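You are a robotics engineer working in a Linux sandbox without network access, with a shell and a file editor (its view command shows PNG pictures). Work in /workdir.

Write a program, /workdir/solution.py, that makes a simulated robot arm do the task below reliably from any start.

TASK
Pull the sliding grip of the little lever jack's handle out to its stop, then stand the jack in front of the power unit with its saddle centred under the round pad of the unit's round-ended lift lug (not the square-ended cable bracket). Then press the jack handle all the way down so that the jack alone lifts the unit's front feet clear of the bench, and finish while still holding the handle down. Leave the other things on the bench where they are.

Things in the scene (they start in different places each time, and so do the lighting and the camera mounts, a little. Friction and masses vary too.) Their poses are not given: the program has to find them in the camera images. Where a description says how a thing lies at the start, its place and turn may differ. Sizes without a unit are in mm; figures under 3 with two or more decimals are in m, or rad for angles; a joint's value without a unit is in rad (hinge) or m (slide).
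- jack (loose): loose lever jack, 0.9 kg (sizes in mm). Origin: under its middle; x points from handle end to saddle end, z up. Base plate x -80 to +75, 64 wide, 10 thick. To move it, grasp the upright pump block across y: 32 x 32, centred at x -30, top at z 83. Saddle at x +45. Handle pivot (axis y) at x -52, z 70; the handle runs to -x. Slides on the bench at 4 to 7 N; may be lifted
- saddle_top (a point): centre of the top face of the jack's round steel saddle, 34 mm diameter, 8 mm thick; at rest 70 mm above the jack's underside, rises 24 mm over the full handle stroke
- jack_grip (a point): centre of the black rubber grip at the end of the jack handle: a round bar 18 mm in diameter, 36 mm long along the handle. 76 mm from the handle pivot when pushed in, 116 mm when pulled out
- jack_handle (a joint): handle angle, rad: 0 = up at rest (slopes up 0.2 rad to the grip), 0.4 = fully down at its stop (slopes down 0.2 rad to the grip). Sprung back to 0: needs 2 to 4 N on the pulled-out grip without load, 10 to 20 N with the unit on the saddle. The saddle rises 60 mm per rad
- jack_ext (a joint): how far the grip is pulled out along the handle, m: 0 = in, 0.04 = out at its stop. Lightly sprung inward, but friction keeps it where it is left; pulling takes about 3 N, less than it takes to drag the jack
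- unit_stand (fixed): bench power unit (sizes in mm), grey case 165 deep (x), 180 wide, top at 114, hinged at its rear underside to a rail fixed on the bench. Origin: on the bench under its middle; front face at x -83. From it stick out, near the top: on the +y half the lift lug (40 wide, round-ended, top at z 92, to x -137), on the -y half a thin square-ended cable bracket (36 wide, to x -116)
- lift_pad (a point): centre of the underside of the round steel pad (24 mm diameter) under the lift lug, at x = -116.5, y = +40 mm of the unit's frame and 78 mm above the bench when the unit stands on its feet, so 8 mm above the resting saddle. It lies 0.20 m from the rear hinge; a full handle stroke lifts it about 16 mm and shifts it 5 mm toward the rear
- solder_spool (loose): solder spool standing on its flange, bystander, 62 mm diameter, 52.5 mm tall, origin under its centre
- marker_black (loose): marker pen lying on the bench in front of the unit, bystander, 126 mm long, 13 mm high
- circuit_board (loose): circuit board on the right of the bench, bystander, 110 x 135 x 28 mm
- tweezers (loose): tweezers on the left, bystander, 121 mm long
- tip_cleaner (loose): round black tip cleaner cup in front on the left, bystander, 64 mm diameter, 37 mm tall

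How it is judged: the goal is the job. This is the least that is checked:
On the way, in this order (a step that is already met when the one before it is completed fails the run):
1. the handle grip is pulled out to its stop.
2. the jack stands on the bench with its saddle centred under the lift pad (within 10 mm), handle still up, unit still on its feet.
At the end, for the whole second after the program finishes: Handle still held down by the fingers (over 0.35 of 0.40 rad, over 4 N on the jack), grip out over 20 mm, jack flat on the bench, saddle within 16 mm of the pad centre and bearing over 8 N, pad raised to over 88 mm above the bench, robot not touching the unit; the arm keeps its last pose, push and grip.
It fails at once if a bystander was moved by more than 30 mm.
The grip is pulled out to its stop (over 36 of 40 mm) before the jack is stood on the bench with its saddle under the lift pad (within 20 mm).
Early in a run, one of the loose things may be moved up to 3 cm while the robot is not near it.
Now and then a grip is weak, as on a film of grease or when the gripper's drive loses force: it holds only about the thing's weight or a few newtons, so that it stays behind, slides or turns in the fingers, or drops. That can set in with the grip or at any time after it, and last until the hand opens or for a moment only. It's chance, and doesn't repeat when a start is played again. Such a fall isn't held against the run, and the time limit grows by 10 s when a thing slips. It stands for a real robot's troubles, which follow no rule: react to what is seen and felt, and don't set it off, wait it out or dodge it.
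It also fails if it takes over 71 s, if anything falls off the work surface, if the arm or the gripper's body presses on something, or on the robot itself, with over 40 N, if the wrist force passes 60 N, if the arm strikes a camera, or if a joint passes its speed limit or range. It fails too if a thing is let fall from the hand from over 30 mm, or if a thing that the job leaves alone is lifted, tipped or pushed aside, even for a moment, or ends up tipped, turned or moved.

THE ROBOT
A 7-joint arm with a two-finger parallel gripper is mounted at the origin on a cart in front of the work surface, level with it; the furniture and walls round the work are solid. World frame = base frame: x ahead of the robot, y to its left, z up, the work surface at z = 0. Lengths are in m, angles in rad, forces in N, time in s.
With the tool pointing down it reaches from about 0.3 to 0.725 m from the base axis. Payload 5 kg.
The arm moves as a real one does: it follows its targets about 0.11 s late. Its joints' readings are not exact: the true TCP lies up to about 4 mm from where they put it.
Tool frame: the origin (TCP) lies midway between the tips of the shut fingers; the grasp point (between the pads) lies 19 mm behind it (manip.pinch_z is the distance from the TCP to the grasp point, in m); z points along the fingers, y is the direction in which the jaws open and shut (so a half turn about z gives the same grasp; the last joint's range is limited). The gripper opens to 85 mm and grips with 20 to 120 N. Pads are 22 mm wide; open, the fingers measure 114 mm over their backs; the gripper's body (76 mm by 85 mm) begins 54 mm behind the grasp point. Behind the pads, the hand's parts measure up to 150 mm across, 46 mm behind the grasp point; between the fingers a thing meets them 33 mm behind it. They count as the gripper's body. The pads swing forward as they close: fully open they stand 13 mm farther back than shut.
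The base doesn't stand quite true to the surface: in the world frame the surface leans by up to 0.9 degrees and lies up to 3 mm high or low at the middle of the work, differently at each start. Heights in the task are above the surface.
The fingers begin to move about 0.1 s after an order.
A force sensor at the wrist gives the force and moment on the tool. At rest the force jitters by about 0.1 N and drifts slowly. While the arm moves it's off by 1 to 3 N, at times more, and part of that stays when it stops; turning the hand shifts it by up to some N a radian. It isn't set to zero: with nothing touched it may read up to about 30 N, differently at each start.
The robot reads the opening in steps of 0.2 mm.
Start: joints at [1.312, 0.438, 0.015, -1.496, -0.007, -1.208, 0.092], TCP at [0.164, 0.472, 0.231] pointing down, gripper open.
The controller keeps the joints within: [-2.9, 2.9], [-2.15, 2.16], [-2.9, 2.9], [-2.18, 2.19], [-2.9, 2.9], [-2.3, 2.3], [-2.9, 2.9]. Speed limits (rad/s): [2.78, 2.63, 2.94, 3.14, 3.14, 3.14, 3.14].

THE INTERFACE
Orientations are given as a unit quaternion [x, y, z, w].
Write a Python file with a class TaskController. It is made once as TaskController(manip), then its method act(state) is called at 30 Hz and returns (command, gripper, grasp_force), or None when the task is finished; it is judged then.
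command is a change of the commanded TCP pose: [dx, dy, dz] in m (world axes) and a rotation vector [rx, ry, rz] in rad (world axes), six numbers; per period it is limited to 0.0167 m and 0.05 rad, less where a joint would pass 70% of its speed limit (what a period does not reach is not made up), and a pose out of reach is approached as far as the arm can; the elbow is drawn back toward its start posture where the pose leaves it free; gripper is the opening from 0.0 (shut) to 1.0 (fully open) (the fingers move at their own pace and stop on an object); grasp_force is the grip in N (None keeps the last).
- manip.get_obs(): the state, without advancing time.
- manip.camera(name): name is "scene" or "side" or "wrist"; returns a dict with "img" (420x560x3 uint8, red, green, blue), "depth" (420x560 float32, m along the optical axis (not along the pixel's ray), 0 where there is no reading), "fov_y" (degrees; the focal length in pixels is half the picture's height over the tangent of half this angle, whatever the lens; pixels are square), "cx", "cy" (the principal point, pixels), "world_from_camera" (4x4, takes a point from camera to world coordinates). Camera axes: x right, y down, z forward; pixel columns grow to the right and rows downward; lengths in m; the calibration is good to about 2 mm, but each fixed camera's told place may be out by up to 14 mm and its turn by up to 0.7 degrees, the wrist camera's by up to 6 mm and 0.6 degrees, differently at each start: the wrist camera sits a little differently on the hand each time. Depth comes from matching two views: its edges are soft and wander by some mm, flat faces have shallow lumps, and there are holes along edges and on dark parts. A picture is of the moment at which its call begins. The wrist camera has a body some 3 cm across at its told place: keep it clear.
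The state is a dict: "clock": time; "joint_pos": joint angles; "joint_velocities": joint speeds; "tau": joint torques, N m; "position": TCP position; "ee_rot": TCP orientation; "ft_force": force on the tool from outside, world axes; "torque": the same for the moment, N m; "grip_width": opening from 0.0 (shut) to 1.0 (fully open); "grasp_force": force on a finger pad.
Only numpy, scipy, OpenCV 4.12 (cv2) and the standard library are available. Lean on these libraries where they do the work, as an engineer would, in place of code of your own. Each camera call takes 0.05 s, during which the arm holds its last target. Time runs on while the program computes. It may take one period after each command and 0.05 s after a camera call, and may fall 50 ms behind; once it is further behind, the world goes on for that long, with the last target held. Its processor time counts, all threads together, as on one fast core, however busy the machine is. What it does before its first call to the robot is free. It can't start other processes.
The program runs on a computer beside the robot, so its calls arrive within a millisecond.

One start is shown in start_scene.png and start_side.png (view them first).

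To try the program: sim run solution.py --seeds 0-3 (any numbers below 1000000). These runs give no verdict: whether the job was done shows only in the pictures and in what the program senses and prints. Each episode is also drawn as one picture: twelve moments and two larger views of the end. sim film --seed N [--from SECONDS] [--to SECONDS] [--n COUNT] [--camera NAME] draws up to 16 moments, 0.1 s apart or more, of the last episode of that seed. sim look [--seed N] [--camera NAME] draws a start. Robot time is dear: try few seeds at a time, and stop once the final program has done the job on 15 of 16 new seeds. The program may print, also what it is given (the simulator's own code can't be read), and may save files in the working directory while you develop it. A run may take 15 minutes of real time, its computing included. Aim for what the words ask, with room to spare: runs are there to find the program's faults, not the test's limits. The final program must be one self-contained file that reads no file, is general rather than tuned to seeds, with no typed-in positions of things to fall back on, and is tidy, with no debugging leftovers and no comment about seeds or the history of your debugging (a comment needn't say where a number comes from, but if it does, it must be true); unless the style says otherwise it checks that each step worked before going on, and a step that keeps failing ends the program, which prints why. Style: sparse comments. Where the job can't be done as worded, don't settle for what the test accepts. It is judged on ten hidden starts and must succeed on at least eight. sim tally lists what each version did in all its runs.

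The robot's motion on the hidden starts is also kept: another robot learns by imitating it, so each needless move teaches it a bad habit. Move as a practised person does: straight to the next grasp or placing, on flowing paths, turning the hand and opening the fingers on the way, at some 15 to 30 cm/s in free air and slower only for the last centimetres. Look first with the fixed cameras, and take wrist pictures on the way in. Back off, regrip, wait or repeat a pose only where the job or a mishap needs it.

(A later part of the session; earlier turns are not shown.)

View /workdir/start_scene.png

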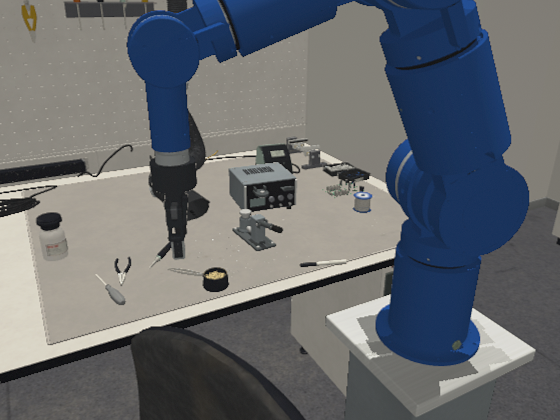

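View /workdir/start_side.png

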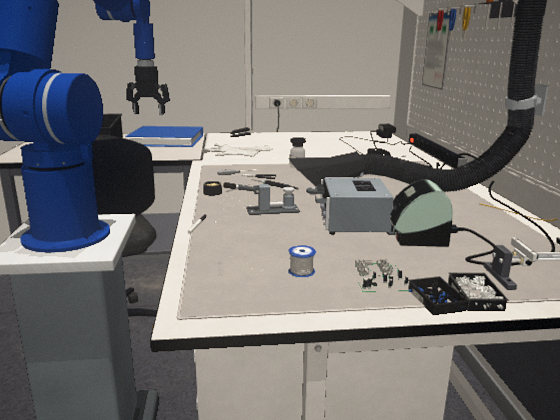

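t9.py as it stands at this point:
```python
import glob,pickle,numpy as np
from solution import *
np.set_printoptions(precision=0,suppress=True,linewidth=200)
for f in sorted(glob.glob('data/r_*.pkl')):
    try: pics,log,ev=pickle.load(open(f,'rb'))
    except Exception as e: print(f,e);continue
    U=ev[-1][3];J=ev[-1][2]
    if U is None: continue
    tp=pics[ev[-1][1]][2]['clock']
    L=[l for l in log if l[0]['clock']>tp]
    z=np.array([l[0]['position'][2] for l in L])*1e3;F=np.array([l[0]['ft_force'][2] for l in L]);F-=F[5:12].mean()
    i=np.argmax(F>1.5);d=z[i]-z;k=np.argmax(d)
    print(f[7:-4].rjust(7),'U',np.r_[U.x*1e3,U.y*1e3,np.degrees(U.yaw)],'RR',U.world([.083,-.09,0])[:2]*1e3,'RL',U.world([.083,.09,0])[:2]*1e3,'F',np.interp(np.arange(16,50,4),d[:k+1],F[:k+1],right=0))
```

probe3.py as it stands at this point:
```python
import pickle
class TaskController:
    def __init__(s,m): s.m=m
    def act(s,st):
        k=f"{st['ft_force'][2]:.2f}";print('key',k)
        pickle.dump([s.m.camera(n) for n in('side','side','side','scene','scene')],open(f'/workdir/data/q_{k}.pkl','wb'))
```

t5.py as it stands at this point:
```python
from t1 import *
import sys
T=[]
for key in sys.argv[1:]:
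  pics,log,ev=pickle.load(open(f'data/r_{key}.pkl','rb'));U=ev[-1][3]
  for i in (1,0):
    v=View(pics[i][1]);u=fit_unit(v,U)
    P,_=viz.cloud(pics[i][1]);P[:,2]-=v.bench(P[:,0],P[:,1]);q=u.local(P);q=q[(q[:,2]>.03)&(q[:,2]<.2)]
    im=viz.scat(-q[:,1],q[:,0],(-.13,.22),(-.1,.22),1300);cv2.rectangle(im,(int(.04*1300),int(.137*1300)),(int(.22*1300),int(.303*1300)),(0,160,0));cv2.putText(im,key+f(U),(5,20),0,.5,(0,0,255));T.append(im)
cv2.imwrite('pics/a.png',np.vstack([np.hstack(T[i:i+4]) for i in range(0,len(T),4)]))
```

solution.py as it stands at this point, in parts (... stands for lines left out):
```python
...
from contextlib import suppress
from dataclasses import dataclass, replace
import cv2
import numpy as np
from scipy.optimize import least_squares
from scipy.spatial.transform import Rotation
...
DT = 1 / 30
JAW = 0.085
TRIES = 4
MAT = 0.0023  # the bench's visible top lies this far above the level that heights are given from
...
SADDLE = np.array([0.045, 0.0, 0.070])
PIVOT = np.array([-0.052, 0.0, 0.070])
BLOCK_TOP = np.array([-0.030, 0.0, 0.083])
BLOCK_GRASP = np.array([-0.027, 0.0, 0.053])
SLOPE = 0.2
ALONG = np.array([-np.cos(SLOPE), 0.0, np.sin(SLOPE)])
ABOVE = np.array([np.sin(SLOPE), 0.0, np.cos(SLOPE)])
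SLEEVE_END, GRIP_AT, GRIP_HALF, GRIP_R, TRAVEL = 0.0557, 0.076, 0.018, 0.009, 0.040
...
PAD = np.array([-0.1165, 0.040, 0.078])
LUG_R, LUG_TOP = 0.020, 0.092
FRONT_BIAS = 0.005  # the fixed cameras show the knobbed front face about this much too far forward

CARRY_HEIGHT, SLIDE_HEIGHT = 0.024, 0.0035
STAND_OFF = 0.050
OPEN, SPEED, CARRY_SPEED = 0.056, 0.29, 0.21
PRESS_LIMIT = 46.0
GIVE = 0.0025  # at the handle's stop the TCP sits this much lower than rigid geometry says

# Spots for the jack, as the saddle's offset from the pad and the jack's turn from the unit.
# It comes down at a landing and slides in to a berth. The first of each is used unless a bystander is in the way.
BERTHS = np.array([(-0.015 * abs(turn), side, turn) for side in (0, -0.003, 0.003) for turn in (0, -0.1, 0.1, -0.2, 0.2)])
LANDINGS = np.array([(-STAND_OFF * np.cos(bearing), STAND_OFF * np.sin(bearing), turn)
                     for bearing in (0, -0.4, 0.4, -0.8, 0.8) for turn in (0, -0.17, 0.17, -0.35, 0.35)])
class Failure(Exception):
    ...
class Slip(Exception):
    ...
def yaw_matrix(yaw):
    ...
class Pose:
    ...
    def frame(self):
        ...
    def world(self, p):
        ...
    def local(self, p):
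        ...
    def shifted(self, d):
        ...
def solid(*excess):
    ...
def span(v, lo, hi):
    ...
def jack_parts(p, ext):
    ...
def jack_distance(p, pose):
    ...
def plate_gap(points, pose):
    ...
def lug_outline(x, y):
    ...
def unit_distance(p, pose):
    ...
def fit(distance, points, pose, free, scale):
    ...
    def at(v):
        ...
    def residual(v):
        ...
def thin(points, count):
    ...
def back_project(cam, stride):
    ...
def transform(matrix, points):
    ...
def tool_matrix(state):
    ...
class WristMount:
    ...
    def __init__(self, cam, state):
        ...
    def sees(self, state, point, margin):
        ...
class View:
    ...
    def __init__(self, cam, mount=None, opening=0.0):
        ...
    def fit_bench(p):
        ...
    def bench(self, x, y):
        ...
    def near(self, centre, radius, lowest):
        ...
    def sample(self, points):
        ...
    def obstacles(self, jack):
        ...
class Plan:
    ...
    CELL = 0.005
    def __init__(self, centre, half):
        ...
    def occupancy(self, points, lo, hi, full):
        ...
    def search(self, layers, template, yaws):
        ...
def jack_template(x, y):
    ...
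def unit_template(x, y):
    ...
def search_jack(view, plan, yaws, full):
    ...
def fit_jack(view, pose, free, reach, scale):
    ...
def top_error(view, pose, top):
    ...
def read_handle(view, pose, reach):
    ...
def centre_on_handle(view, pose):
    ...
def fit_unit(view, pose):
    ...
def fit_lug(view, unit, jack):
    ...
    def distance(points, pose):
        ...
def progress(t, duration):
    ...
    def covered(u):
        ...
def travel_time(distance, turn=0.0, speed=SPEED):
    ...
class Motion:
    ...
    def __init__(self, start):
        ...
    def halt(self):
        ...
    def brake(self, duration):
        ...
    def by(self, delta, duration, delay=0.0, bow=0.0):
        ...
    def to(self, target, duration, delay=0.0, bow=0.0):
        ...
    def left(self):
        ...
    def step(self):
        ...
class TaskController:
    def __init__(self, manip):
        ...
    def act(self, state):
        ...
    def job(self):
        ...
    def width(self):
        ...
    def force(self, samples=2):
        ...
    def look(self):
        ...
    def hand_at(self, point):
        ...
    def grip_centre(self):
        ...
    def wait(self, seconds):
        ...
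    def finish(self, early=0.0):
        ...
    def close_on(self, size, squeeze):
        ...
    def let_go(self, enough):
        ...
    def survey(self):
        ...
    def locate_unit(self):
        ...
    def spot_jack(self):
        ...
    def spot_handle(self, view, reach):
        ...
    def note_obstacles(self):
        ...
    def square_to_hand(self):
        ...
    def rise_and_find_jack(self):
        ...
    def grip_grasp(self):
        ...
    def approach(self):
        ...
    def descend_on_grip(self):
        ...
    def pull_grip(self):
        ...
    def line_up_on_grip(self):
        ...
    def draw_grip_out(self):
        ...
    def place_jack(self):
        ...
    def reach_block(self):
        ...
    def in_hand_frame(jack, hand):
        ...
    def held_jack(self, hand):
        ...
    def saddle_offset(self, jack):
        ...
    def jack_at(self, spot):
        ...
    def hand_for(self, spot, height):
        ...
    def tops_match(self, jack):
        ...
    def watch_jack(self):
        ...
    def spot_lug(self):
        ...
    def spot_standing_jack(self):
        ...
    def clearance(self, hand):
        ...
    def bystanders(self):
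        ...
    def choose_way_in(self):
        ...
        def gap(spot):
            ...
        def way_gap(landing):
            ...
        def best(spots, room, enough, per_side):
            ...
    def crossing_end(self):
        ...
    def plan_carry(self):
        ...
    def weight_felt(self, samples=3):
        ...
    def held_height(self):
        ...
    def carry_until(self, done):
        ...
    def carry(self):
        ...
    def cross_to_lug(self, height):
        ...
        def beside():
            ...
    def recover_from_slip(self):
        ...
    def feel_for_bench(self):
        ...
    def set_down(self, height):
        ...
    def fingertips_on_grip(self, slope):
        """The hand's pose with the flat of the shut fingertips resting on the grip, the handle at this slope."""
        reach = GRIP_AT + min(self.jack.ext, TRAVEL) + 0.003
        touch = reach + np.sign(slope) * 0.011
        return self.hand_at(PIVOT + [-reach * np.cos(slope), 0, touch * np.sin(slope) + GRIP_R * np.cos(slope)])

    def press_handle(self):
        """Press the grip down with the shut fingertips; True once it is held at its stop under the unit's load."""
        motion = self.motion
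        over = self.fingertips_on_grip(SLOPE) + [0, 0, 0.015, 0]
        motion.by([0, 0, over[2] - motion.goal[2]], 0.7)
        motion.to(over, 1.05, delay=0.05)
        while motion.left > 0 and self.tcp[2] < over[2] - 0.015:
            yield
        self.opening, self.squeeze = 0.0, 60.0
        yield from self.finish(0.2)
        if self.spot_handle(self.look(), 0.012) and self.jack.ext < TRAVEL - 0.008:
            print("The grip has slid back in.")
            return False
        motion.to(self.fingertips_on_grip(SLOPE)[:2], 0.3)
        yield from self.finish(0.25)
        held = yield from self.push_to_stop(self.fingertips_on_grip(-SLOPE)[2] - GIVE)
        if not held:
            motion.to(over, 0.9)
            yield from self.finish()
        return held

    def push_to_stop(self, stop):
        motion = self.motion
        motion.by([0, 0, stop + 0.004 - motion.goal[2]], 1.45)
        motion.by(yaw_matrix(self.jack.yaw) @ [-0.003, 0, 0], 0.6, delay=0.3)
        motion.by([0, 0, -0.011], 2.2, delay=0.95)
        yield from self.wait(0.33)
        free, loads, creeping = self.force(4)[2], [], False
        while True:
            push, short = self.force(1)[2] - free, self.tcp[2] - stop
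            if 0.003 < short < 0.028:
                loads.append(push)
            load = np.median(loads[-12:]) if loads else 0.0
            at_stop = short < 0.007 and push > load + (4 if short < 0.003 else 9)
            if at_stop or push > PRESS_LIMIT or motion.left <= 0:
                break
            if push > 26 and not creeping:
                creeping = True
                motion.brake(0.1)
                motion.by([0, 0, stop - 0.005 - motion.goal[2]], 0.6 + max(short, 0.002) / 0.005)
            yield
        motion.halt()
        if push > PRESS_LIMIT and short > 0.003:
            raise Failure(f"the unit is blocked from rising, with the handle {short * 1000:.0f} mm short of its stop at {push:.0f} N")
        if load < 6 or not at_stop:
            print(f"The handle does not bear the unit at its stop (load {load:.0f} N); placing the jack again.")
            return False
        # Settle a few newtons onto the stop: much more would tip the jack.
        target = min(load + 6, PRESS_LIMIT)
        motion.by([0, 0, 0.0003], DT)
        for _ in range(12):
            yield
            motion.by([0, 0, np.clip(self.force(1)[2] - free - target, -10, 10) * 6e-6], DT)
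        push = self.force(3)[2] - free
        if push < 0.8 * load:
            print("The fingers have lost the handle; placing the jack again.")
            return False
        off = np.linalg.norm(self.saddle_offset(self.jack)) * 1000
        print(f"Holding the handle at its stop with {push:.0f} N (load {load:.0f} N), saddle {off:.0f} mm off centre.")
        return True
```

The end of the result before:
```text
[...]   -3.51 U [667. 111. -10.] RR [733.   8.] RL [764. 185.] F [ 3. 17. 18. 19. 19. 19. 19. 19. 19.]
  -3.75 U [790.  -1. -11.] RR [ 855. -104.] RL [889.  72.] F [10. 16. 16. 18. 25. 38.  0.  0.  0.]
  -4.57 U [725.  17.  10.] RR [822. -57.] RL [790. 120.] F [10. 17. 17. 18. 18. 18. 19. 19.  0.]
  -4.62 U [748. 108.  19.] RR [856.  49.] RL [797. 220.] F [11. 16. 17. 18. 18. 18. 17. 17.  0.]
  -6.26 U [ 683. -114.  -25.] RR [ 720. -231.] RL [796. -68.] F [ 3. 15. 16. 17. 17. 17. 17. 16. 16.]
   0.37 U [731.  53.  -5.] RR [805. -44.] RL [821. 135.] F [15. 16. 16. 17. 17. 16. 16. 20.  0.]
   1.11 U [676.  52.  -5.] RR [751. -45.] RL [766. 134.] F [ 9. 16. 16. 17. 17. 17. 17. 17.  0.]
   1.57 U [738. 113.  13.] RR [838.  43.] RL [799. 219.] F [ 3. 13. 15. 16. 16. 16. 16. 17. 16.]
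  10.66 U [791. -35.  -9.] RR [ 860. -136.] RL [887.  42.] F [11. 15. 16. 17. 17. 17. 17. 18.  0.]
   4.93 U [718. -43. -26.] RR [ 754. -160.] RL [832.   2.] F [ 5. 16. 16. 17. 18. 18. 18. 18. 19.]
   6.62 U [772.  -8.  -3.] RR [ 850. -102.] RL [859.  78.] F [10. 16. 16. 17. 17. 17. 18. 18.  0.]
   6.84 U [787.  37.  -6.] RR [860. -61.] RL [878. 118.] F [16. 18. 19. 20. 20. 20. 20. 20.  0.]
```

```bash
cd /workdir && cat keys.txt | tr '\n' ';'; cat viz.py t1.py; cat > t10.py <<'E'
from t1 import *
T=[]
for l in open('keys.txt'):
    sd,k=l.split();C=pickle.load(open(f'data/q_{k}.pkl','rb'))
    im=C[0]['img'][130:260,270:490,::-1]
    im=cv2.resize((255*(im/255.)**.7).astype(np.uint8),None,fx=2.5,fy=2.5,interpolation=cv2.INTER_CUBIC)
    cv2.putText(im,sd,(5,25),0,.9,(0,0,255),2);T.append(im)
cv2.imwrite('pics/a.png',np.vstack([np.hstack(T[i:i+3]) for i in range(0,len(T),3)]))
E
python3 t10.py
```

View /workdir/pics/a.png

```text
4 -3.75;108 -13.66;109 -11.55;5 -2.42;10 10.66;13 6.84;102 -1.62;106 1.47;110 -1.96;114 3.27;107 3.52;103 13.13;import numpy as np, pickle, cv2
def cloud(c):
    d=c['depth'];H,W=d.shape;f=H/2/np.tan(np.radians(c['fov_y'])/2)
    u,v=np.meshgrid(np.arange(W),np.arange(H))
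    P=np.stack([(u-c['cx'])/f*d,(v-c['cy'])/f*d,d],-1)
    T=c['world_from_camera'];ok=d>0
    return P[ok]@T[:3,:3].T+T[:3,3], c['img'][ok]
def top(P,C,x=(.25,.95),y=(-.5,.5),r=.002,zr=(-.01,.13),col=False,rad=0):
    k=(P[:,0]>x[0])&(P[:,0]<x[1])&(P[:,1]>y[0])&(P[:,1]<y[1])&(P[:,2]<zr[1]+.03)&(P[:,2]>-.03)
    P=P[k];C=C[k];o=np.argsort(P[:,2]);P=P[o];C=C[o]
    im=np.zeros((int((x[1]-x[0])/r)+2,int((y[1]-y[0])/r)+2,3),np.uint8)
    c=C[:,::-1] if col else cv2.applyColorMap(np.clip((P[:,2]-zr[0])/(zr[1]-zr[0])*255,0,255).astype(np.uint8)[:,None],cv2.COLORMAP_TURBO)[:,0]
    im[((x[1]-P[:,0])/r).astype(int),((y[1]-P[:,1])/r).astype(int)]=c
    return im
def scat(a,b,ar,br,s=4000):
    im=np.full((int((br[1]-br[0])*s),int((ar[1]-ar[0])*s),3),255,np.uint8)
    for g in np.arange(-.3,.3,.01):
        c=(0,0,255) if abs(g)<1e-6 else (210,210,210)
        cv2.line(im,(int((g-ar[0])*s),0),(int((g-ar[0])*s),9999),c);cv2.line(im,(0,int((br[1]-g)*s)),(9999,int((br[1]-g)*s)),c)
    u=((a-ar[0])*s).astype(int);v=((br[1]-b)*s).astype(int);k=(u>=0)&(v>=0)&(u<im.shape[1])&(v<im.shape[0]);im[v[k],u[k]]=0
    return im
from solution import *
import pickle,time,glob,viz
np.set_printoptions(precision=4,suppress=True,linewidth=200)
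f=lambda p:'None' if p is None else f'({p.x*1e3:.1f} {p.y*1e3:.1f} {np.degrees(p.yaw):.1f} z{p.z*1e3:.1f} p{np.degrees(p.pitch):.1f} e{p.ext*1e3:.1f})'
if __name__=='__main__':
  for i in range(8):
    d=pickle.load(open(f'data/p{i}.pkl','rb'));t=time.process_time()
    m=WristMount(d['wrist'],d['st']);print(i,'mount',(m.told-m.true)[:3,3]*1e3)
    V=[View(d[n]) for n in('scene','side')]
    plan=Plan((.6,0),.5)
    pts=np.concatenate([v.points for v in V])
    sc,u=plan.search([plan.occupancy(pts,.107,.121,.5),plan.occupancy(pts,-.01,.05,1)],unit_template,np.radians(np.arange(-40,41,8)))
    print(' unit',round(sc),f(u),*[f(fit_unit(v,u)) for v in V])
    for v in V:
        sc,j=search_jack(v,plan,np.radians(np.arange(-72,73,6)),1.)
        j2,n=fit_jack(v,replace(j,ext=.005),('x','y','yaw'),.02,.002)
        print('  jack',round(sc),f(j),f(j2),n)
    print('  t',time.process_time()-t)
  pics,log=pickle.load(open('data/w2.pkl','rb'))
  m=WristMount(*pics[0]);print((m.told-m.true)[:3,3]*1e3)
  for c,st in pics[1:]:
    t=time.process_time();v=View(c,m,st['grip_width']*JAW);t1=time.process_time()
    sc,j=search_jack(v,Plan((.58,-.13),.2),np.radians(np.arange(-18,19,6)),2.);t2=time.process_time()
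    j2,n=fit_jack(v,replace(j,ext=.005),('x','y','yaw'),.015,.001);t3=time.process_time()
    print(round(sc),f(j),f(j2),n,f(read_handle(v,j2)),v.plane,np.array([t1-t,t2-t1,t3-t2]))
    print('   lug',f(fit_lug(v,Pose(.725,-.02,-.14),j2)),f(fit_unit(v,Pose(.725,-.02,-.14))))
```

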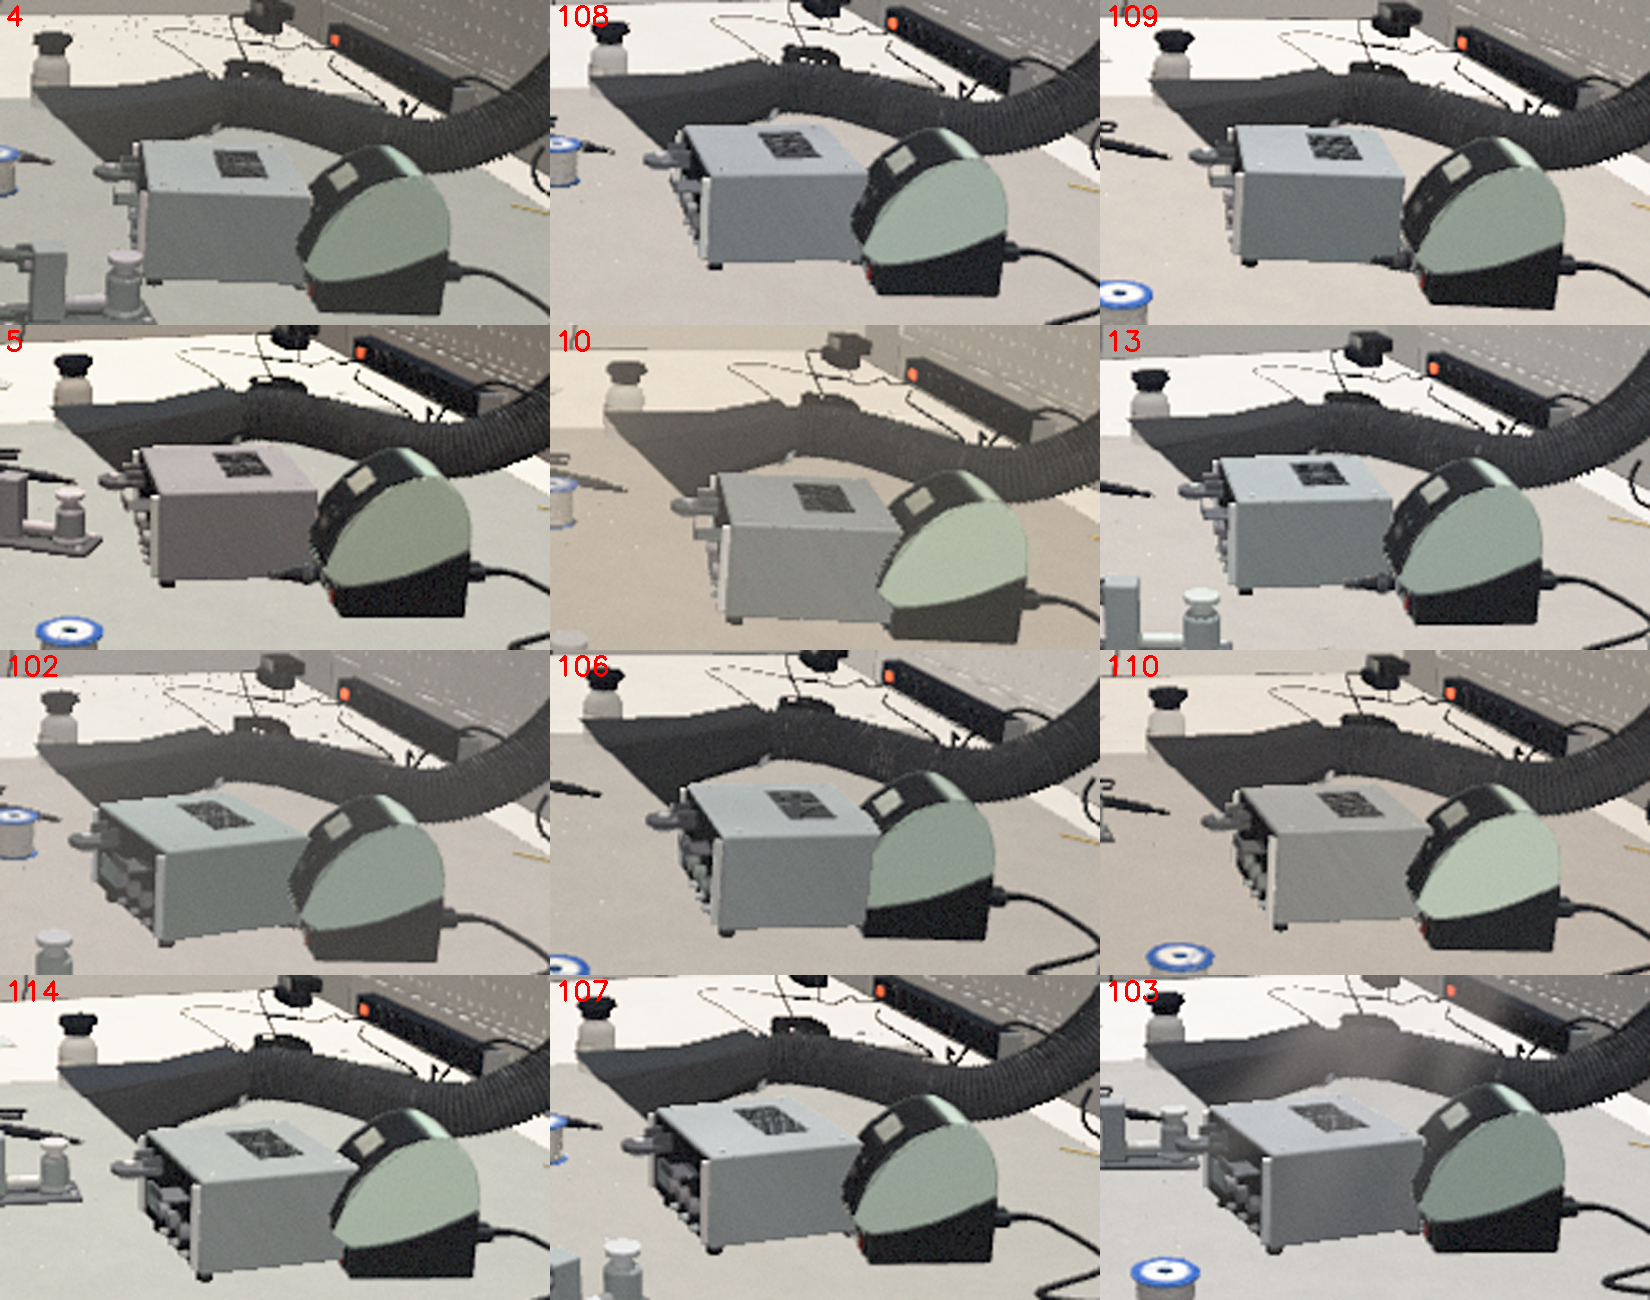

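```bash
cd /workdir && cp data/r_-13.66.pkl data/old108.pkl && cp data/r_-11.55.pkl data/old109.pkl && cat > berth.py <<'E'
import sys
sys.path.insert(0,'/workdir')
import solution as S, dev
S.BERTHS[:]=(-0.009,0.0,0.25)
class TaskController(dev.TaskController): pass
E
sim run berth.py --seeds 108,109 | grep -v -e watch_jack -e spot_jack -e drawn; python3 t9.py | head -2
```

```text
seed 108: ran (16.32 s, 0.26 s of it while the program computed)
  peaks (forces smoothed over 0.04 s; joint_speed as a share of its limit): {'wrist_N': 51.68, 'joint_speed': 0.33}
  printed:
    0.00 #2 survey None J(483.5 -325.2 -0.3 z0.0 p0.0 e0.0)
    4.71 #5 spot_handle True J(450.6 -339.6 0.9 z0.0 p0.0 e6.7)
    6.26 #6 spot_handle True J(448.0 -339.7 1.0 z0.0 p0.0 e41.7)
    7.44 #9 spot_standin True J(448.7 -339.6 0.5 z0.0 p0.0 e41.7) pad[663.9  54.4] off[-150.8 -401.5] False
    12.69 #16 spot_standin True J(615.4 50.1 11.5 z0.0 p0.0 e41.7) pad[670.1  58.7] off[-10.6  -0.1] True
    13.68 #17 spot_handle True J(614.9 49.9 11.5 z0.0 p0.0 e39.2) pad[670.1  58.7] off[-11.2  -0.3] True
    Giving up: the unit is blocked from rising, with the handle 15 mm short of its stop at 48 N.
    log -13.66 end 14.93 
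seed 109: ran (15.3 s, 0.25 s of it while the program computed)
  peaks (forces smoothed over 0.04 s; joint_speed as a share of its limit): {'wrist_N': 47.71, 'joint_speed': 0.27}
  printed:
    0.00 #2 survey None J(468.8 333.1 24.6 z0.0 p0.0 e0.0)
    3.67 #5 spot_handle True J(469.1 322.7 25.8 z0.0 p0.0 e10.2)
    5.18 #6 spot_handle True J(452.2 315.7 26.0 z0.0 p0.0 e40.7)
    6.27 #9 spot_standin True J(452.5 315.6 25.5 z0.0 p0.0 e40.7) pad[662.8  83.7] off[-203.1  225.1] False
    10.67 #15 spot_standin True J(612.8 84.3 6.5 z0.0 p0.0 e40.7) pad[666.1  86.6] off[-8.9  1.5] True
    11.65 #16 spot_handle True J(612.8 83.6 6.4 z0.0 p0.0 e39.7) pad[666.1  86.6] off[-8.8  0.8] True
    Giving up: the unit is blocked from rising, with the handle 7 mm short of its stop at 46 N.
    log -11.55 end 13.9 
2 run
 -11.55 U [776.  31.  -8.] RR [845. -70.] RL [871. 108.] F [ 3. 13. 14. 16. 24. 34. 44.  0.  0.]
 -13.66 U [785.  13.  -3.] RR [863. -81.] RL [872.  99.] F [12. 17. 26. 38.  0.  0.  0.  0.  0.]
```

```bash
cd /workdir && cat > t11.py <<'E'
import glob,pickle,numpy as np,os
from solution import *
np.set_printoptions(precision=1,suppress=True,linewidth=220)
for f in sorted(glob.glob('data/r_*.pkl'),key=os.path.getmtime):
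    pics,log,ev=pickle.load(open(f,'rb'))
    if ev[-1][3] is None or ev[-1][0]!='spot_handle': continue
    m=WristMount(pics[2][1],pics[2][2]);T=TaskController(None);T.jack=ev[-1][2];p=pics[ev[-1][1]];T.view=View(p[1],m,p[2]['grip_width']*JAW)
    stop=T.fingertips_on_grip(-SLOPE)[2]-GIVE
    L=[l for l in log if l[0]['clock']>p[2]['clock']]
    z=(np.array([l[0]['position'][2] for l in L])-stop)*1e3;F=np.array([l[0]['ft_force'][2] for l in L]);F-=F[5:12].mean()
    i=np.argmax(F>1.5);load=np.median(F[(z>12)&(z<28)]);j=np.argmax((z<9)&(F>load+4))
    print(f[7:-4].rjust(7),f'touch {z[i]:.1f} load {load:.1f} end {z[-1]:.1f} {F[-1]:.1f} | z',z[j-3:j+3],'F',F[j-3:j+3])
E
python3 t11.py
```

```text
  -3.75 touch 47.5 load 17.5 end 8.1 47.3 | z [12.7 11.2  9.9  8.8  8.1] F [33.6 38.8 43.  45.8 47.3]
  -2.42 touch 46.6 load 18.3 end 0.5 25.5 | z [1.6 1.3 1.1 0.9 0.7 0.5] F [17.8 19.8 21.7 23.4 25.2 26.5]
   1.11 touch 47.0 load 16.7 end -0.6 24.5 | z [ 0.4  0.2 -0.  -0.2 -0.4 -0.6] F [16.7 18.7 20.5 22.5 24.1 25.7]
 -15.20 touch 49.5 load 18.7 end -0.6 26.7 | z [ 0.5  0.3  0.1 -0.2 -0.4 -0.5] F [17.9 20.2 22.4 24.6 26.7 27.5]
 -17.74 touch 47.0 load 18.2 end -0.3 25.5 | z [ 0.7  0.4  0.2  0.  -0.1 -0.3] F [18.  19.9 21.9 23.8 25.1 26.3]
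  -4.57 touch 46.2 load 17.8 end -1.5 26.4 | z [-0.3 -0.5 -0.7 -0.9 -1.1 -1.3] F [18.4 18.8 20.  22.1 24.2 25.8]
   0.37 touch 44.1 load 16.4 end -0.5 25.9 | z [ 0.8  0.5  0.3  0.1 -0.1 -0.3] F [16.  17.3 19.5 20.7 22.8 24.2]
  10.66 touch 46.9 load 16.4 end -0.4 24.9 | z [ 0.6  0.4  0.1 -0.1 -0.2 -0.4] F [16.8 18.  20.  22.1 23.8 24.9]
  -6.26 touch 49.4 load 16.6 end -0.9 23.7 | z [ 0.2 -0.1 -0.3 -0.5 -0.7 -0.9] F [15.5 17.4 19.6 21.6 23.  24. ]
   6.84 touch 46.5 load 19.7 end -0.3 26.4 | z [ 0.7  0.5  0.3  0.1 -0.1 -0.3] F [18.9 19.8 22.  23.8 25.  26.5]
  -2.96 touch 46.4 load 16.9 end -0.7 23.2 | z [ 0.3  0.1 -0.1 -0.3 -0.5 -0.7] F [17.  17.3 19.4 21.4 22.5 24. ]
   6.62 touch 47.2 load 16.9 end -0.5 26.7 | z [ 0.8  0.6  0.4  0.2 -0.  -0.2] F [16.9 17.3 19.4 20.9 22.6 24.5]
  -4.62 touch 46.8 load 17.5 end -0.6 23.9 | z [ 0.4  0.2 -0.  -0.2 -0.4 -0.6] F [16.8 18.2 20.3 22.2 23.1 24.7]
  -3.51 touch 49.9 load 19.0 end 0.3 26.6 | z [1.4 1.1 0.9 0.7 0.5 0.3] F [19.  19.9 22.  24.2 25.4 26.9]
   1.57 touch 49.3 load 15.9 end -0.4 22.8 | z [ 0.6  0.4  0.2 -0.1 -0.3 -0.4] F [16.2 16.4 18.7 20.7 22.6 23.6]
   4.93 touch 48.3 load 17.4 end -1.1 26.0 | z [ 0.2 -0.  -0.3 -0.5 -0.7 -0.9] F [18.7 18.7 19.6 21.5 23.7 25.3]
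 -11.55 touch 49.1 load 19.7 end 6.6 46.0 | z [12.5 11.   9.8  8.9  8.4  8.2] F [35.7 39.7 42.3 43.9 44.  43.7]
 -13.66 touch 46.6 load 31.9 end 14.9 48.2 | z [] F []
```

```bash
cd /workdir && python3 - <<'E'
s=open('solution.py').read()
a="            at_stop = short < 0.007 and push > load + (4 if short < 0.003 else 9)\n"
b="            at_stop = short < 0.003 and push > min(load + 4, PRESS_LIMIT)\n"
assert a in s; s=s.replace(a,b)
a='''        if push > PRESS_LIMIT and short > 0.003:
            raise Failure(f"the unit is blocked from rising, with the handle {short * 1000:.0f} mm short of its stop at {push:.0f} N")
'''
b='''        if push > PRESS_LIMIT and not at_stop:
            raise Failure(f"the unit is blocked from rising: at {push:.0f} N the grip is {short * 1000:.0f} mm above its stop")
'''
assert a in s; s=s.replace(a,b)
open('solution.py','w').write(s)
E
awk 'length>128{print FILENAME": "FNR": "length}' solution.py; sim run solution.py --seeds 200-207
```

```text
seed 200: ran (15.0 s, 0.28 s of it while the program computed)
  peaks (forces smoothed over 0.04 s; joint_speed as a share of its limit): {'wrist_N': 52.96, 'joint_speed': 0.26}
  printed:
    Giving up: the unit is blocked from rising: at 47 N the grip is 10 mm above its stop.
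seed 201: ran (16.07 s, 0.28 s of it while the program computed)
  peaks (forces smoothed over 0.04 s; joint_speed as a share of its limit): {'wrist_N': 23.97, 'joint_speed': 0.31}
  printed:
    Holding the handle at its stop with 23 N (load 15 N), saddle 3 mm off centre.
seed 202: ran (17.62 s, 0.28 s of it while the program computed)
  peaks (forces smoothed over 0.04 s; joint_speed as a share of its limit): {'wrist_N': 27.6, 'joint_speed': 0.27}
  printed:
    Holding the handle at its stop with 26 N (load 19 N), saddle 1 mm off centre.
seed 203: ran (15.26 s, 0.28 s of it while the program computed)
  peaks (forces smoothed over 0.04 s; joint_speed as a share of its limit): {'wrist_N': 47.28, 'joint_speed': 0.27}
  printed:
    Giving up: the unit is blocked from rising: at 46 N the grip is 6 mm above its stop.
seed 204: ran (15.57 s, 0.28 s of it while the program computed)
  peaks (forces smoothed over 0.04 s; joint_speed as a share of its limit): {'wrist_N': 27.09, 'joint_speed': 0.25}
  printed:
    Holding the handle at its stop with 27 N (load 19 N), saddle 1 mm off centre.
seed 205: ran (16.24 s, 0.26 s of it while the program computed)
  peaks (forces smoothed over 0.04 s; joint_speed as a share of its limit): {'wrist_N': 24.89, 'joint_speed': 0.28}
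  printed:
    Holding the handle at its stop with 24 N (load 16 N), saddle 3 mm off centre.
seed 206: ran (16.35 s, 0.27 s of it while the program computed)
  peaks (forces smoothed over 0.04 s; joint_speed as a share of its limit): {'wrist_N': 24.15, 'joint_speed': 0.27}
  printed:
    Holding the handle at its stop with 24 N (load 15 N), saddle 2 mm off centre.
seed 207: ran (17.01 s, 0.28 s of it while the program computed)
  peaks (forces smoothed over 0.04 s; joint_speed as a share of its limit): {'wrist_N': 27.01, 'joint_speed': 0.32}
  printed:
    Holding the handle at its stop with 26 N (load 18 N), saddle 1 mm off centre.
seed 200 drawn, picture: /workdir/pics/film_87_200.png
seed 201 drawn, picture: /workdir/pics/film_87_201.png
seed 202 drawn, picture: /workdir/pics/film_87_202.png
seed 203 drawn, picture: /workdir/pics/film_87_203.png
seed 204 drawn, picture: /workdir/pics/film_87_204.png
seed 205 drawn, picture: /workdir/pics/film_87_205.png
seed 206 drawn, picture: /workdir/pics/film_87_206.png
seed 207 drawn, picture: /workdir/pics/film_87_207.png
8 run
```

```bash
cd /workdir && sim run probe3.py --seeds 200-207 | grep -e '^seed.*ran' -e key | paste - - | sed -E 's/seed ([0-9]+).*key /\1 /' > k2.txt; cat k2.txt; cat > t12.py <<'E'
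from t1 import *
T=[]
im=np.full((1000,1400,3),255,np.uint8)
px=lambda p:np.c_[(.35-p[:,1])*2000,(1.1-p[:,0])*2000].astype(np.int32)
for l in list(open('k2.txt'))+list(open('keys.txt')):
    sd,k=l.split();C=pickle.load(open(f'data/q_{k}.pkl','rb'));V=[View(c) for c in C];plan=Plan((.6,0),.55)
    pts=np.concatenate([V[0].points,V[3].points])
    u0=plan.search([plan.occupancy(pts,.107,.121,.5),plan.occupancy(pts,-.01,.05,1)],unit_template,np.radians(np.arange(-48,49,8)))[1]
    us=[fit_unit(V[i],u0) for i in(0,3)];print(sd,f(us[0])[:22],f(us[1])[:22])
    if int(sd)>=200:
      i=C[0]['img'][130:260,270:490,::-1]
      i=cv2.resize((255*(i/255.)**.7).astype(np.uint8),None,fx=2,fy=2,interpolation=cv2.INTER_CUBIC)
      cv2.putText(i,sd,(5,25),0,.9,(0,0,255),2);T.append(i)
cv2.imwrite('pics/a.png',np.vstack([np.hstack(T[i:i+4]) for i in range(0,len(T),4)]))
E
python3 t12.py
```

View /workdir/pics/a.png

View /workdir/pics/film_87_200.png

```text
200 20.67
201 2.49
202 10.42
203 4.69
204 -5.98
205 -5.81
206 5.09
207 -3.75
200 (768.1 23.9 -9.0 z0.0  (768.1 14.9 -8.3 z0.0 
201 (796.7 6.5 2.1 z0.0 p0 (787.6 -10.5 1.1 z0.0 
202 (754.3 -2.6 4.2 z0.0 p (763.3 -6.2 4.6 z0.0 p
203 (778.7 -21.4 -6.8 z0.0 (788.3 -21.3 -7.6 z0.0
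204 (724.4 -29.1 -13.6 z0. (709.1 -33.2 -11.1 z0.
205 (776.0 -30.5 -8.0 z0.0 (782.7 -34.8 -8.4 z0.0
206 (780.8 -23.2 -6.2 z0.0 (763.4 -21.9 -5.4 z0.0
207 (739.0 3.9 1.6 z0.0 p0 (745.5 -32.8 1.7 z0.0 
4 (739.0 3.9 1.6 z0.0 p0 (745.5 -32.8 1.7 z0.0 
108 (787.9 12.1 -3.1 z0.0  (759.1 4.5 -4.3 z0.0 p
109 (767.6 32.0 -7.9 z0.0  (768.7 41.6 -7.0 z0.0 
5 (766.6 27.1 -4.9 z0.0  (782.9 36.9 -4.6 z0.0 
10 (781.3 -21.9 -9.9 z0.0 (782.2 -38.0 -8.2 z0.0
13 (772.3 29.9 -5.6 z0.0  (766.9 33.3 -4.4 z0.0 
102 (761.7 -18.1 12.0 z0.0 (759.5 -1.5 12.7 z0.0 
106 (782.1 -50.0 -0.4 z0.0 (784.9 -51.4 -0.4 z0.0
110 (788.1 -8.7 -0.8 z0.0  (776.0 -7.7 -0.7 z0.0 
114 (772.2 -46.5 4.9 z0.0  (772.1 -27.4 5.1 z0.0 
107 (754.1 4.6 7.2 z0.0 p0 (783.8 -9.6 4.6 z0.0 p
103 (732.1 -28.5 9.5 z0.0  (743.7 -43.5 8.1 z0.0
```

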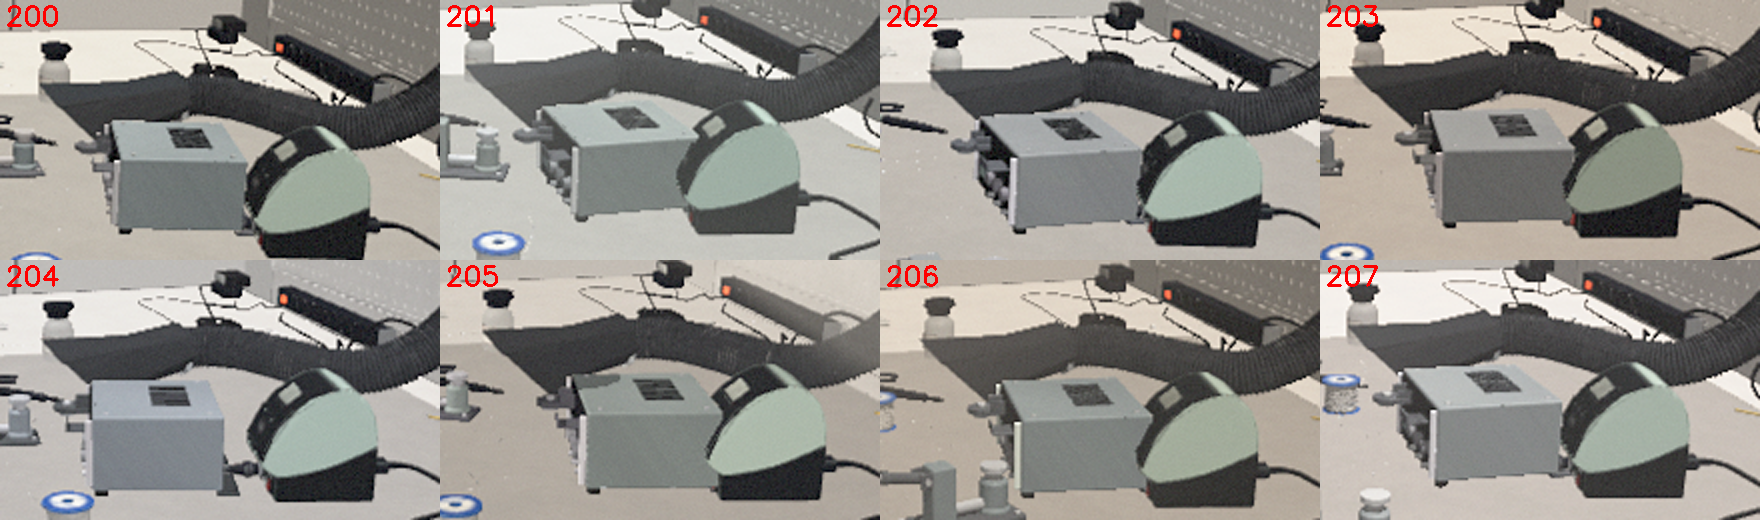

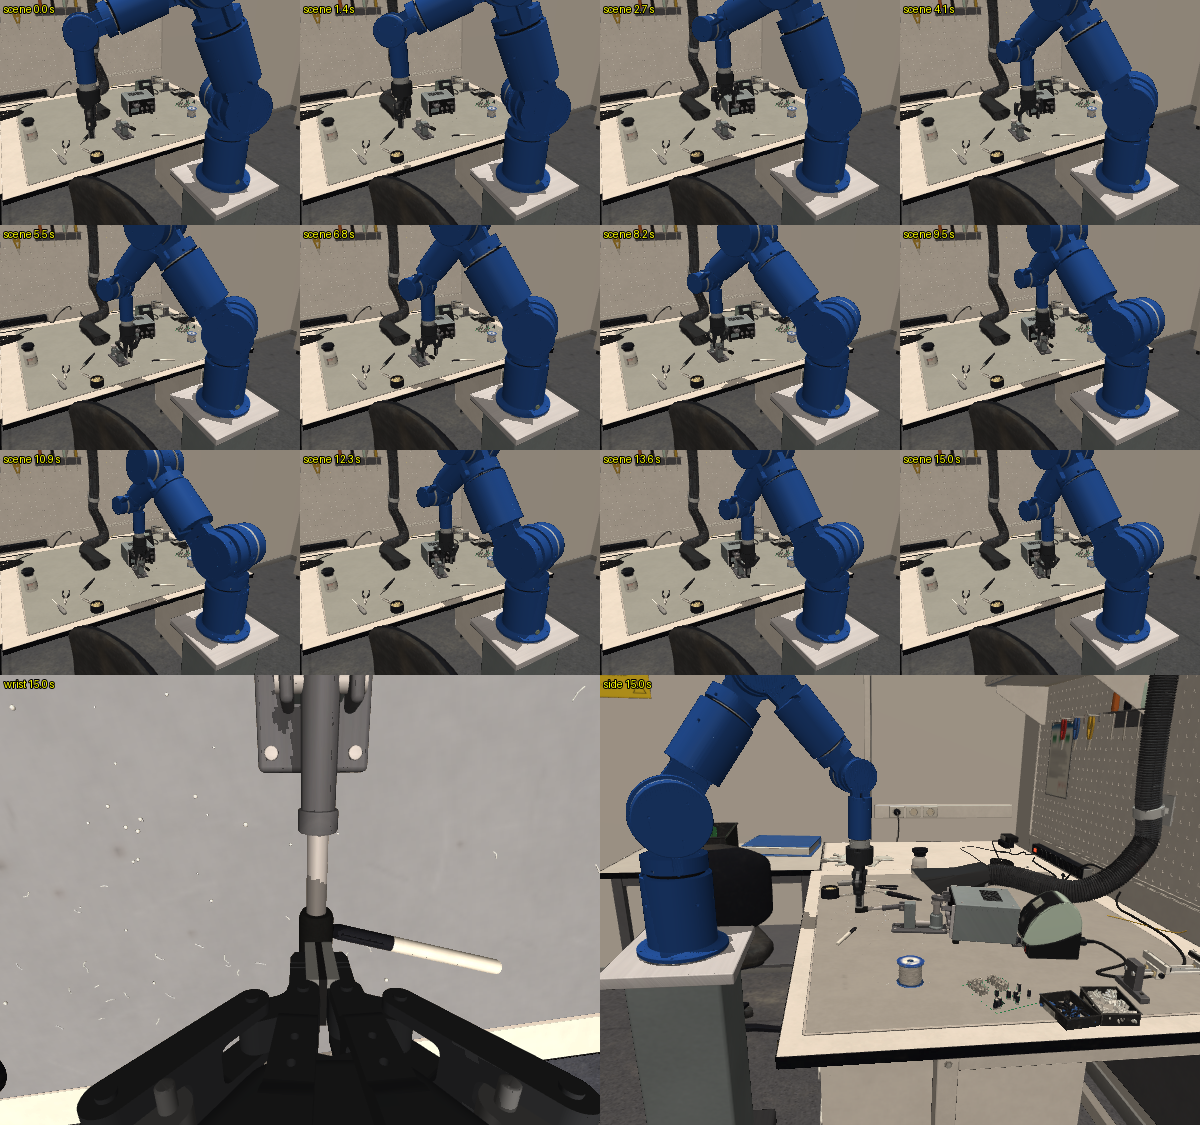

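```bash
cd /workdir && cat > t13.py <<'E'
from t1 import *
import os,sys
fs=sys.argv[1:] or sorted(glob.glob('data/r_*.pkl'),key=os.path.getmtime)+['data/old108.pkl','data/old109.pkl']
for fn in fs:
    pics,log,ev=pickle.load(open(fn,'rb'));U=ev[-1][3]
    if U is None: continue
    a,b=View(pics[1][1]),View(pics[-2][1]);u=fit_unit(a,U)
    x,z=np.meshgrid(np.arange(-.075,0,.001),np.r_[np.arange(.002,.024,.0005),np.arange(.104,.124,.0005)])
    P=np.stack([x,x*0-.09,z],-1)
    def g(v,th):
        H=np.array([.083,0,.01]);R=Rotation.from_rotvec([0,th,0]).as_matrix()
        I=v.sample(u.world((P-H)@R.T+H))[0];I=np.diff(I,axis=0);I[43]=0;return I/np.linalg.norm(I)
    A=g(a,0);th=np.arange(-.01,.12,.001);c=[(A*g(b,t)).sum() for t in th]
    print(fn,f'pad lift {th[np.argmax(c)]*200:.1f} corr {max(c):.2f} F {log[-1][0]["ft_force"][2]-log[0][0]["ft_force"][2]:.0f}')
E
python3 t13.py
```

```text
data/r_-3.75.pkl pad lift 10.2 corr 0.73 F 47
data/r_-2.42.pkl pad lift 16.4 corr 0.79 F 25
data/r_1.11.pkl pad lift 16.8 corr 0.80 F 24
data/r_-15.20.pkl pad lift 17.8 corr 0.56 F 27
data/r_-17.74.pkl pad lift 15.6 corr 0.75 F 25
data/r_-4.57.pkl pad lift 15.0 corr 0.74 F 26
data/r_0.37.pkl pad lift 16.8 corr 0.80 F 26
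data/r_10.66.pkl pad lift 16.2 corr 0.66 F 25
data/r_-6.26.pkl pad lift 17.0 corr 0.58 F 24
data/r_6.84.pkl pad lift 15.6 corr 0.80 F 26
data/r_-2.96.pkl pad lift 16.2 corr 0.64 F 23
data/r_6.62.pkl pad lift 15.8 corr 0.79 F 27
data/r_-4.62.pkl pad lift 15.2 corr 0.77 F 24
data/r_-3.51.pkl pad lift 14.6 corr 0.67 F 27
data/r_1.57.pkl pad lift 15.6 corr 0.72 F 23
data/r_4.93.pkl pad lift 15.8 corr 0.75 F 26
data/r_-11.55.pkl pad lift 10.8 corr 0.81 F 46
data/r_-13.66.pkl pad lift 4.4 corr 0.87 F 48
data/old108.pkl pad lift 4.0 corr 0.88 F 49
data/old109.pkl pad lift 10.0 corr 0.79 F 46
```

```bash
cd /workdir && python3 - <<'E'
import pickle,glob,numpy as np
np.set_printoptions(precision=3,suppress=True,linewidth=200)
R=[]
for f in glob.glob('data/r_*.pkl'):
    pics,log,ev=pickle.load(open(f,'rb'))
    L=log[-110:];i=np.argmax([abs(l[0]['joint_pos'][3]) for l in L]);s=L[i][0]
    A=min(log,key=lambda l:np.hypot(*l[0]['position'][:2]))[0]
    R.append((np.hypot(*s['position'][:2]),f[7:-4],s['position'],np.array(s['joint_pos']),np.hypot(*A['position'][:2]),A['position'][2],A['joint_pos'][3]))
for r in sorted(R,key=lambda r:r[0])[:7]: print(*[np.round(x,3) if not isinstance(x,str) else x for x in r])
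E
grep -l . out.txt; cat slip.py | head -30
```

```text
0.367 1.11 [0.347 0.122 0.055] [ 0.547  0.506 -0.12  -2.086  0.11  -0.555  0.437] 0.367 0.054 -2.086
0.373 -3.51 [0.336 0.161 0.052] [ 0.64   0.514 -0.1   -2.08   0.093 -0.551  0.446] 0.372 0.051 -2.079
0.391 -4.57 [ 0.391 -0.002  0.059] [ 0.179  0.523 -0.096 -2.024  0.085 -0.597 -0.153] 0.39 0.088 -2.004
0.399 -6.26 [0.393 0.067 0.05 ] [ 0.341  0.552 -0.086 -2.004  0.081 -0.588  0.64 ] 0.399 0.048 -2.004
0.412 1.57 [0.404 0.08  0.057] [ 0.362  0.555 -0.083 -1.961  0.074 -0.627  0.012] 0.412 0.089 -1.942
0.413 -15.20 [0.408 0.063 0.052] [ 0.325  0.571 -0.09  -1.959  0.084 -0.615  0.302] 0.398 0.222 -1.745
0.419 0.37 [0.4   0.124 0.048] [ 0.465  0.585 -0.084 -1.943  0.08  -0.616  0.42 ] 0.396 0.22 -1.752
out.txt
import sys; sys.path.insert(0,'/workdir')
import dev, solution as S
PLAN={'-17.74':('carry',1.1,.25,.034),'-4.57':('carry',.25,.12,.0335),'-15.20':('carry',2.45,9,.034),'0.37':('pull',.25,9,.020),
      '1.57':('carry',.75,9,.0322),'1.11':('carry',.9,9,.0335)}
class TaskController(dev.TaskController):
    t0=None;over=False
    def carry(s):
        s.mark('carry');yield from super().carry()
    def draw_grip_out(s):
        s.mark('pull');yield from super().draw_grip_out()
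    def mark(s,n):
        s.plan=PLAN[f"{s.log[0][0]['ft_force'][2]:.2f}"]
        if s.plan[0]==n and s.t0 is None: s.t0=s.state['clock']+s.plan[1];print('loosen at',s.t0,s.plan)
    def act(s,st):
        r=super().act(st)
        if r is None or s.t0 is None or s.over: return r
        if s.opening>0 or st['clock']>s.t0+s.plan[2]: s.over=True;return r
        return (r[0],s.plan[3]/.085,r[2]) if st['clock']>=s.t0 else r
```

```bash
cd /workdir && cp solution.py sol_v11.py && python3 - <<'E'
s=open('solution.py').read()
def rep(a,b):
    global s
    assert s.count(a)==1,a; s=s.replace(a,b)
rep('''PRESS_LIMIT = 46.0
''','''PRESS_LIMIT = 52.0
NEAREST = 0.345  # pressing no closer than this to the base axis keeps the elbow off its limit
''')
rep('''        """The hand's pose with the flat of the shut fingertips resting on the grip, the handle at this slope."""
        reach = GRIP_AT + min(self.jack.ext, TRAVEL) + 0.003
        touch = reach + np.sign(slope) * 0.011
        return self.hand_at(PIVOT + [-reach * np.cos(slope), 0, touch * np.sin(slope) + GRIP_R * np.cos(slope)])
''','''        """The hand's pose with the shut fingertips resting far out on the grip, for leverage, the handle at this slope."""
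        end = GRIP_AT + min(self.jack.ext, TRAVEL) + GRIP_HALF
        radius = np.linalg.norm(self.jack.world(PIVOT - [end + 0.004, 0, 0])[:2])
        overlap = 0.006 + np.clip(NEAREST - radius, 0, 0.024)
        inner_edge = end * np.cos(slope) - GRIP_R * np.sin(slope) - overlap
        touch = end if slope > 0 else end - overlap
        return self.hand_at(PIVOT + [-inner_edge - 0.011, 0, touch * np.sin(slope) + GRIP_R * np.cos(slope)])
''')
rep('''self.push_to_stop(self.fingertips_on_grip(-SLOPE)[2] - GIVE)''','''self.push_to_stop()''')
rep('''    def push_to_stop(self, stop):
        motion = self.motion
        motion.by([0, 0, stop + 0.004 - motion.goal[2]], 1.45)
        motion.by(yaw_matrix(self.jack.yaw) @ [-0.003, 0, 0], 0.6, delay=0.3)
''','''    def push_to_stop(self):
        motion, down = self.motion, self.fingertips_on_grip(-SLOPE)
        stop = down[2] - GIVE
        motion.by([0, 0, stop + 0.004 - motion.goal[2]], 1.45)
        motion.to(down[:2], 0.6, delay=0.3)
''')
rep("if push > 26 and not creeping","if push > 24 and not creeping")
rep('''        print(f"Holding the handle at its stop with {push:.0f} N (load {load:.0f} N), saddle {off:.0f} mm off centre.")
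''','''        print(f"Holding the grip {abs(self.tcp[2] - stop) * 1000:.0f} mm from its stop with {push:.0f} N (load {load:.0f} N), "
              f"saddle {off:.0f} mm off centre.")
''')
open('solution.py','w').write(s)
E
sim run dev.py --seeds 7,109,200 | grep -v -e watch_jack -e spot_jack -e survey -e standin; python3 t11.py | tail -3;  python3 t13.py $(ls -tr data/r_*.pkl | tail -3)
```

```text
seed 7: ran (18.54 s, 0.29 s of it while the program computed)
  peaks (forces smoothed over 0.04 s; joint_speed as a share of its limit): {'wrist_N': 23.13, 'joint_speed': 0.3}
  printed:
    4.88 #5 spot_handle True J(495.1 -398.8 -8.9 z0.0 p0.0 e1.2)
    6.49 #6 spot_handle True J(491.9 -399.7 -9.0 z0.0 p0.0 e41.2)
    14.66 #18 spot_handle True J(517.0 106.6 -4.9 z0.0 p0.0 e39.7) pad[562.9 101.6] off[-1.2  1. ] True
    Holding the grip 0 mm from its stop with 22 N (load 15 N), saddle 2 mm off centre.
    log 1.11 end 17.14 
seed 109: ran (16.11 s, 0.26 s of it while the program computed)
  peaks (forces smoothed over 0.04 s; joint_speed as a share of its limit): {'wrist_N': 53.58, 'joint_speed': 0.29}
  printed:
    3.67 #5 spot_handle True J(469.4 323.1 25.9 z0.0 p0.0 e10.7)
    5.19 #6 spot_handle True J(452.9 316.3 26.1 z0.0 p0.0 e41.2)
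    11.72 #16 spot_handle True J(620.9 93.6 -8.1 z0.0 p0.0 e40.2) pad[666.4  86.5] off[-1.   0.6] True
    Giving up: the unit is blocked from rising: at 52 N the grip is 5 mm above its stop.
    log -11.55 end 14.71 
seed 200: ran (16.44 s, 0.26 s of it while the program computed)
  peaks (forces smoothed over 0.04 s; joint_speed as a share of its limit): {'wrist_N': 54.18, 'joint_speed': 0.29}
  printed:
    4.51 #5 spot_handle True J(541.8 246.9 3.7 z0.0 p0.0 e2.7)
    6.09 #6 spot_handle True J(539.1 248.2 3.9 z0.0 p0.0 e41.2)
    12.29 #16 spot_handle True J(618.2 80.3 -8.7 z0.0 p0.0 e41.2) pad[664.1  72.3] off[-1.6  0.9] True
    Giving up: the unit is blocked from rising: at 52 N the grip is 5 mm above its stop.
    log 20.67 end 15.04 
seed 7 drawn, picture: /workdir/pics/film_98_7.png
seed 109 drawn, picture: /workdir/pics/film_98_109.png
seed 200 drawn, picture: /workdir/pics/film_98_200.png
3 run
 -11.55 touch 53.1 load 23.3 end 5.2 52.3 | z [9. 9. 9. 9. 9. 9.] F [42.7 42.6 42.6 42.8 42.9 43.1]
  20.67 touch 50.7 load 21.4 end 5.4 52.4 | z [11.5 10.2  9.3  8.7  8.6  8.5] F [40.1 43.8 45.7 46.5 46.6 46.7]
   1.11 touch 53.4 load 14.7 end -0.3 22.1 | z [ 0.7  0.5  0.3  0.  -0.2 -0.3] F [14.5 16.4 17.8 19.1 20.3 22. ]
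data/r_-11.55.pkl pad lift 11.2 corr 0.84 F 52
data/r_20.67.pkl pad lift 10.4 corr 0.70 F 52
data/r_1.11.pkl pad lift 16.6 corr 0.80 F 22
```

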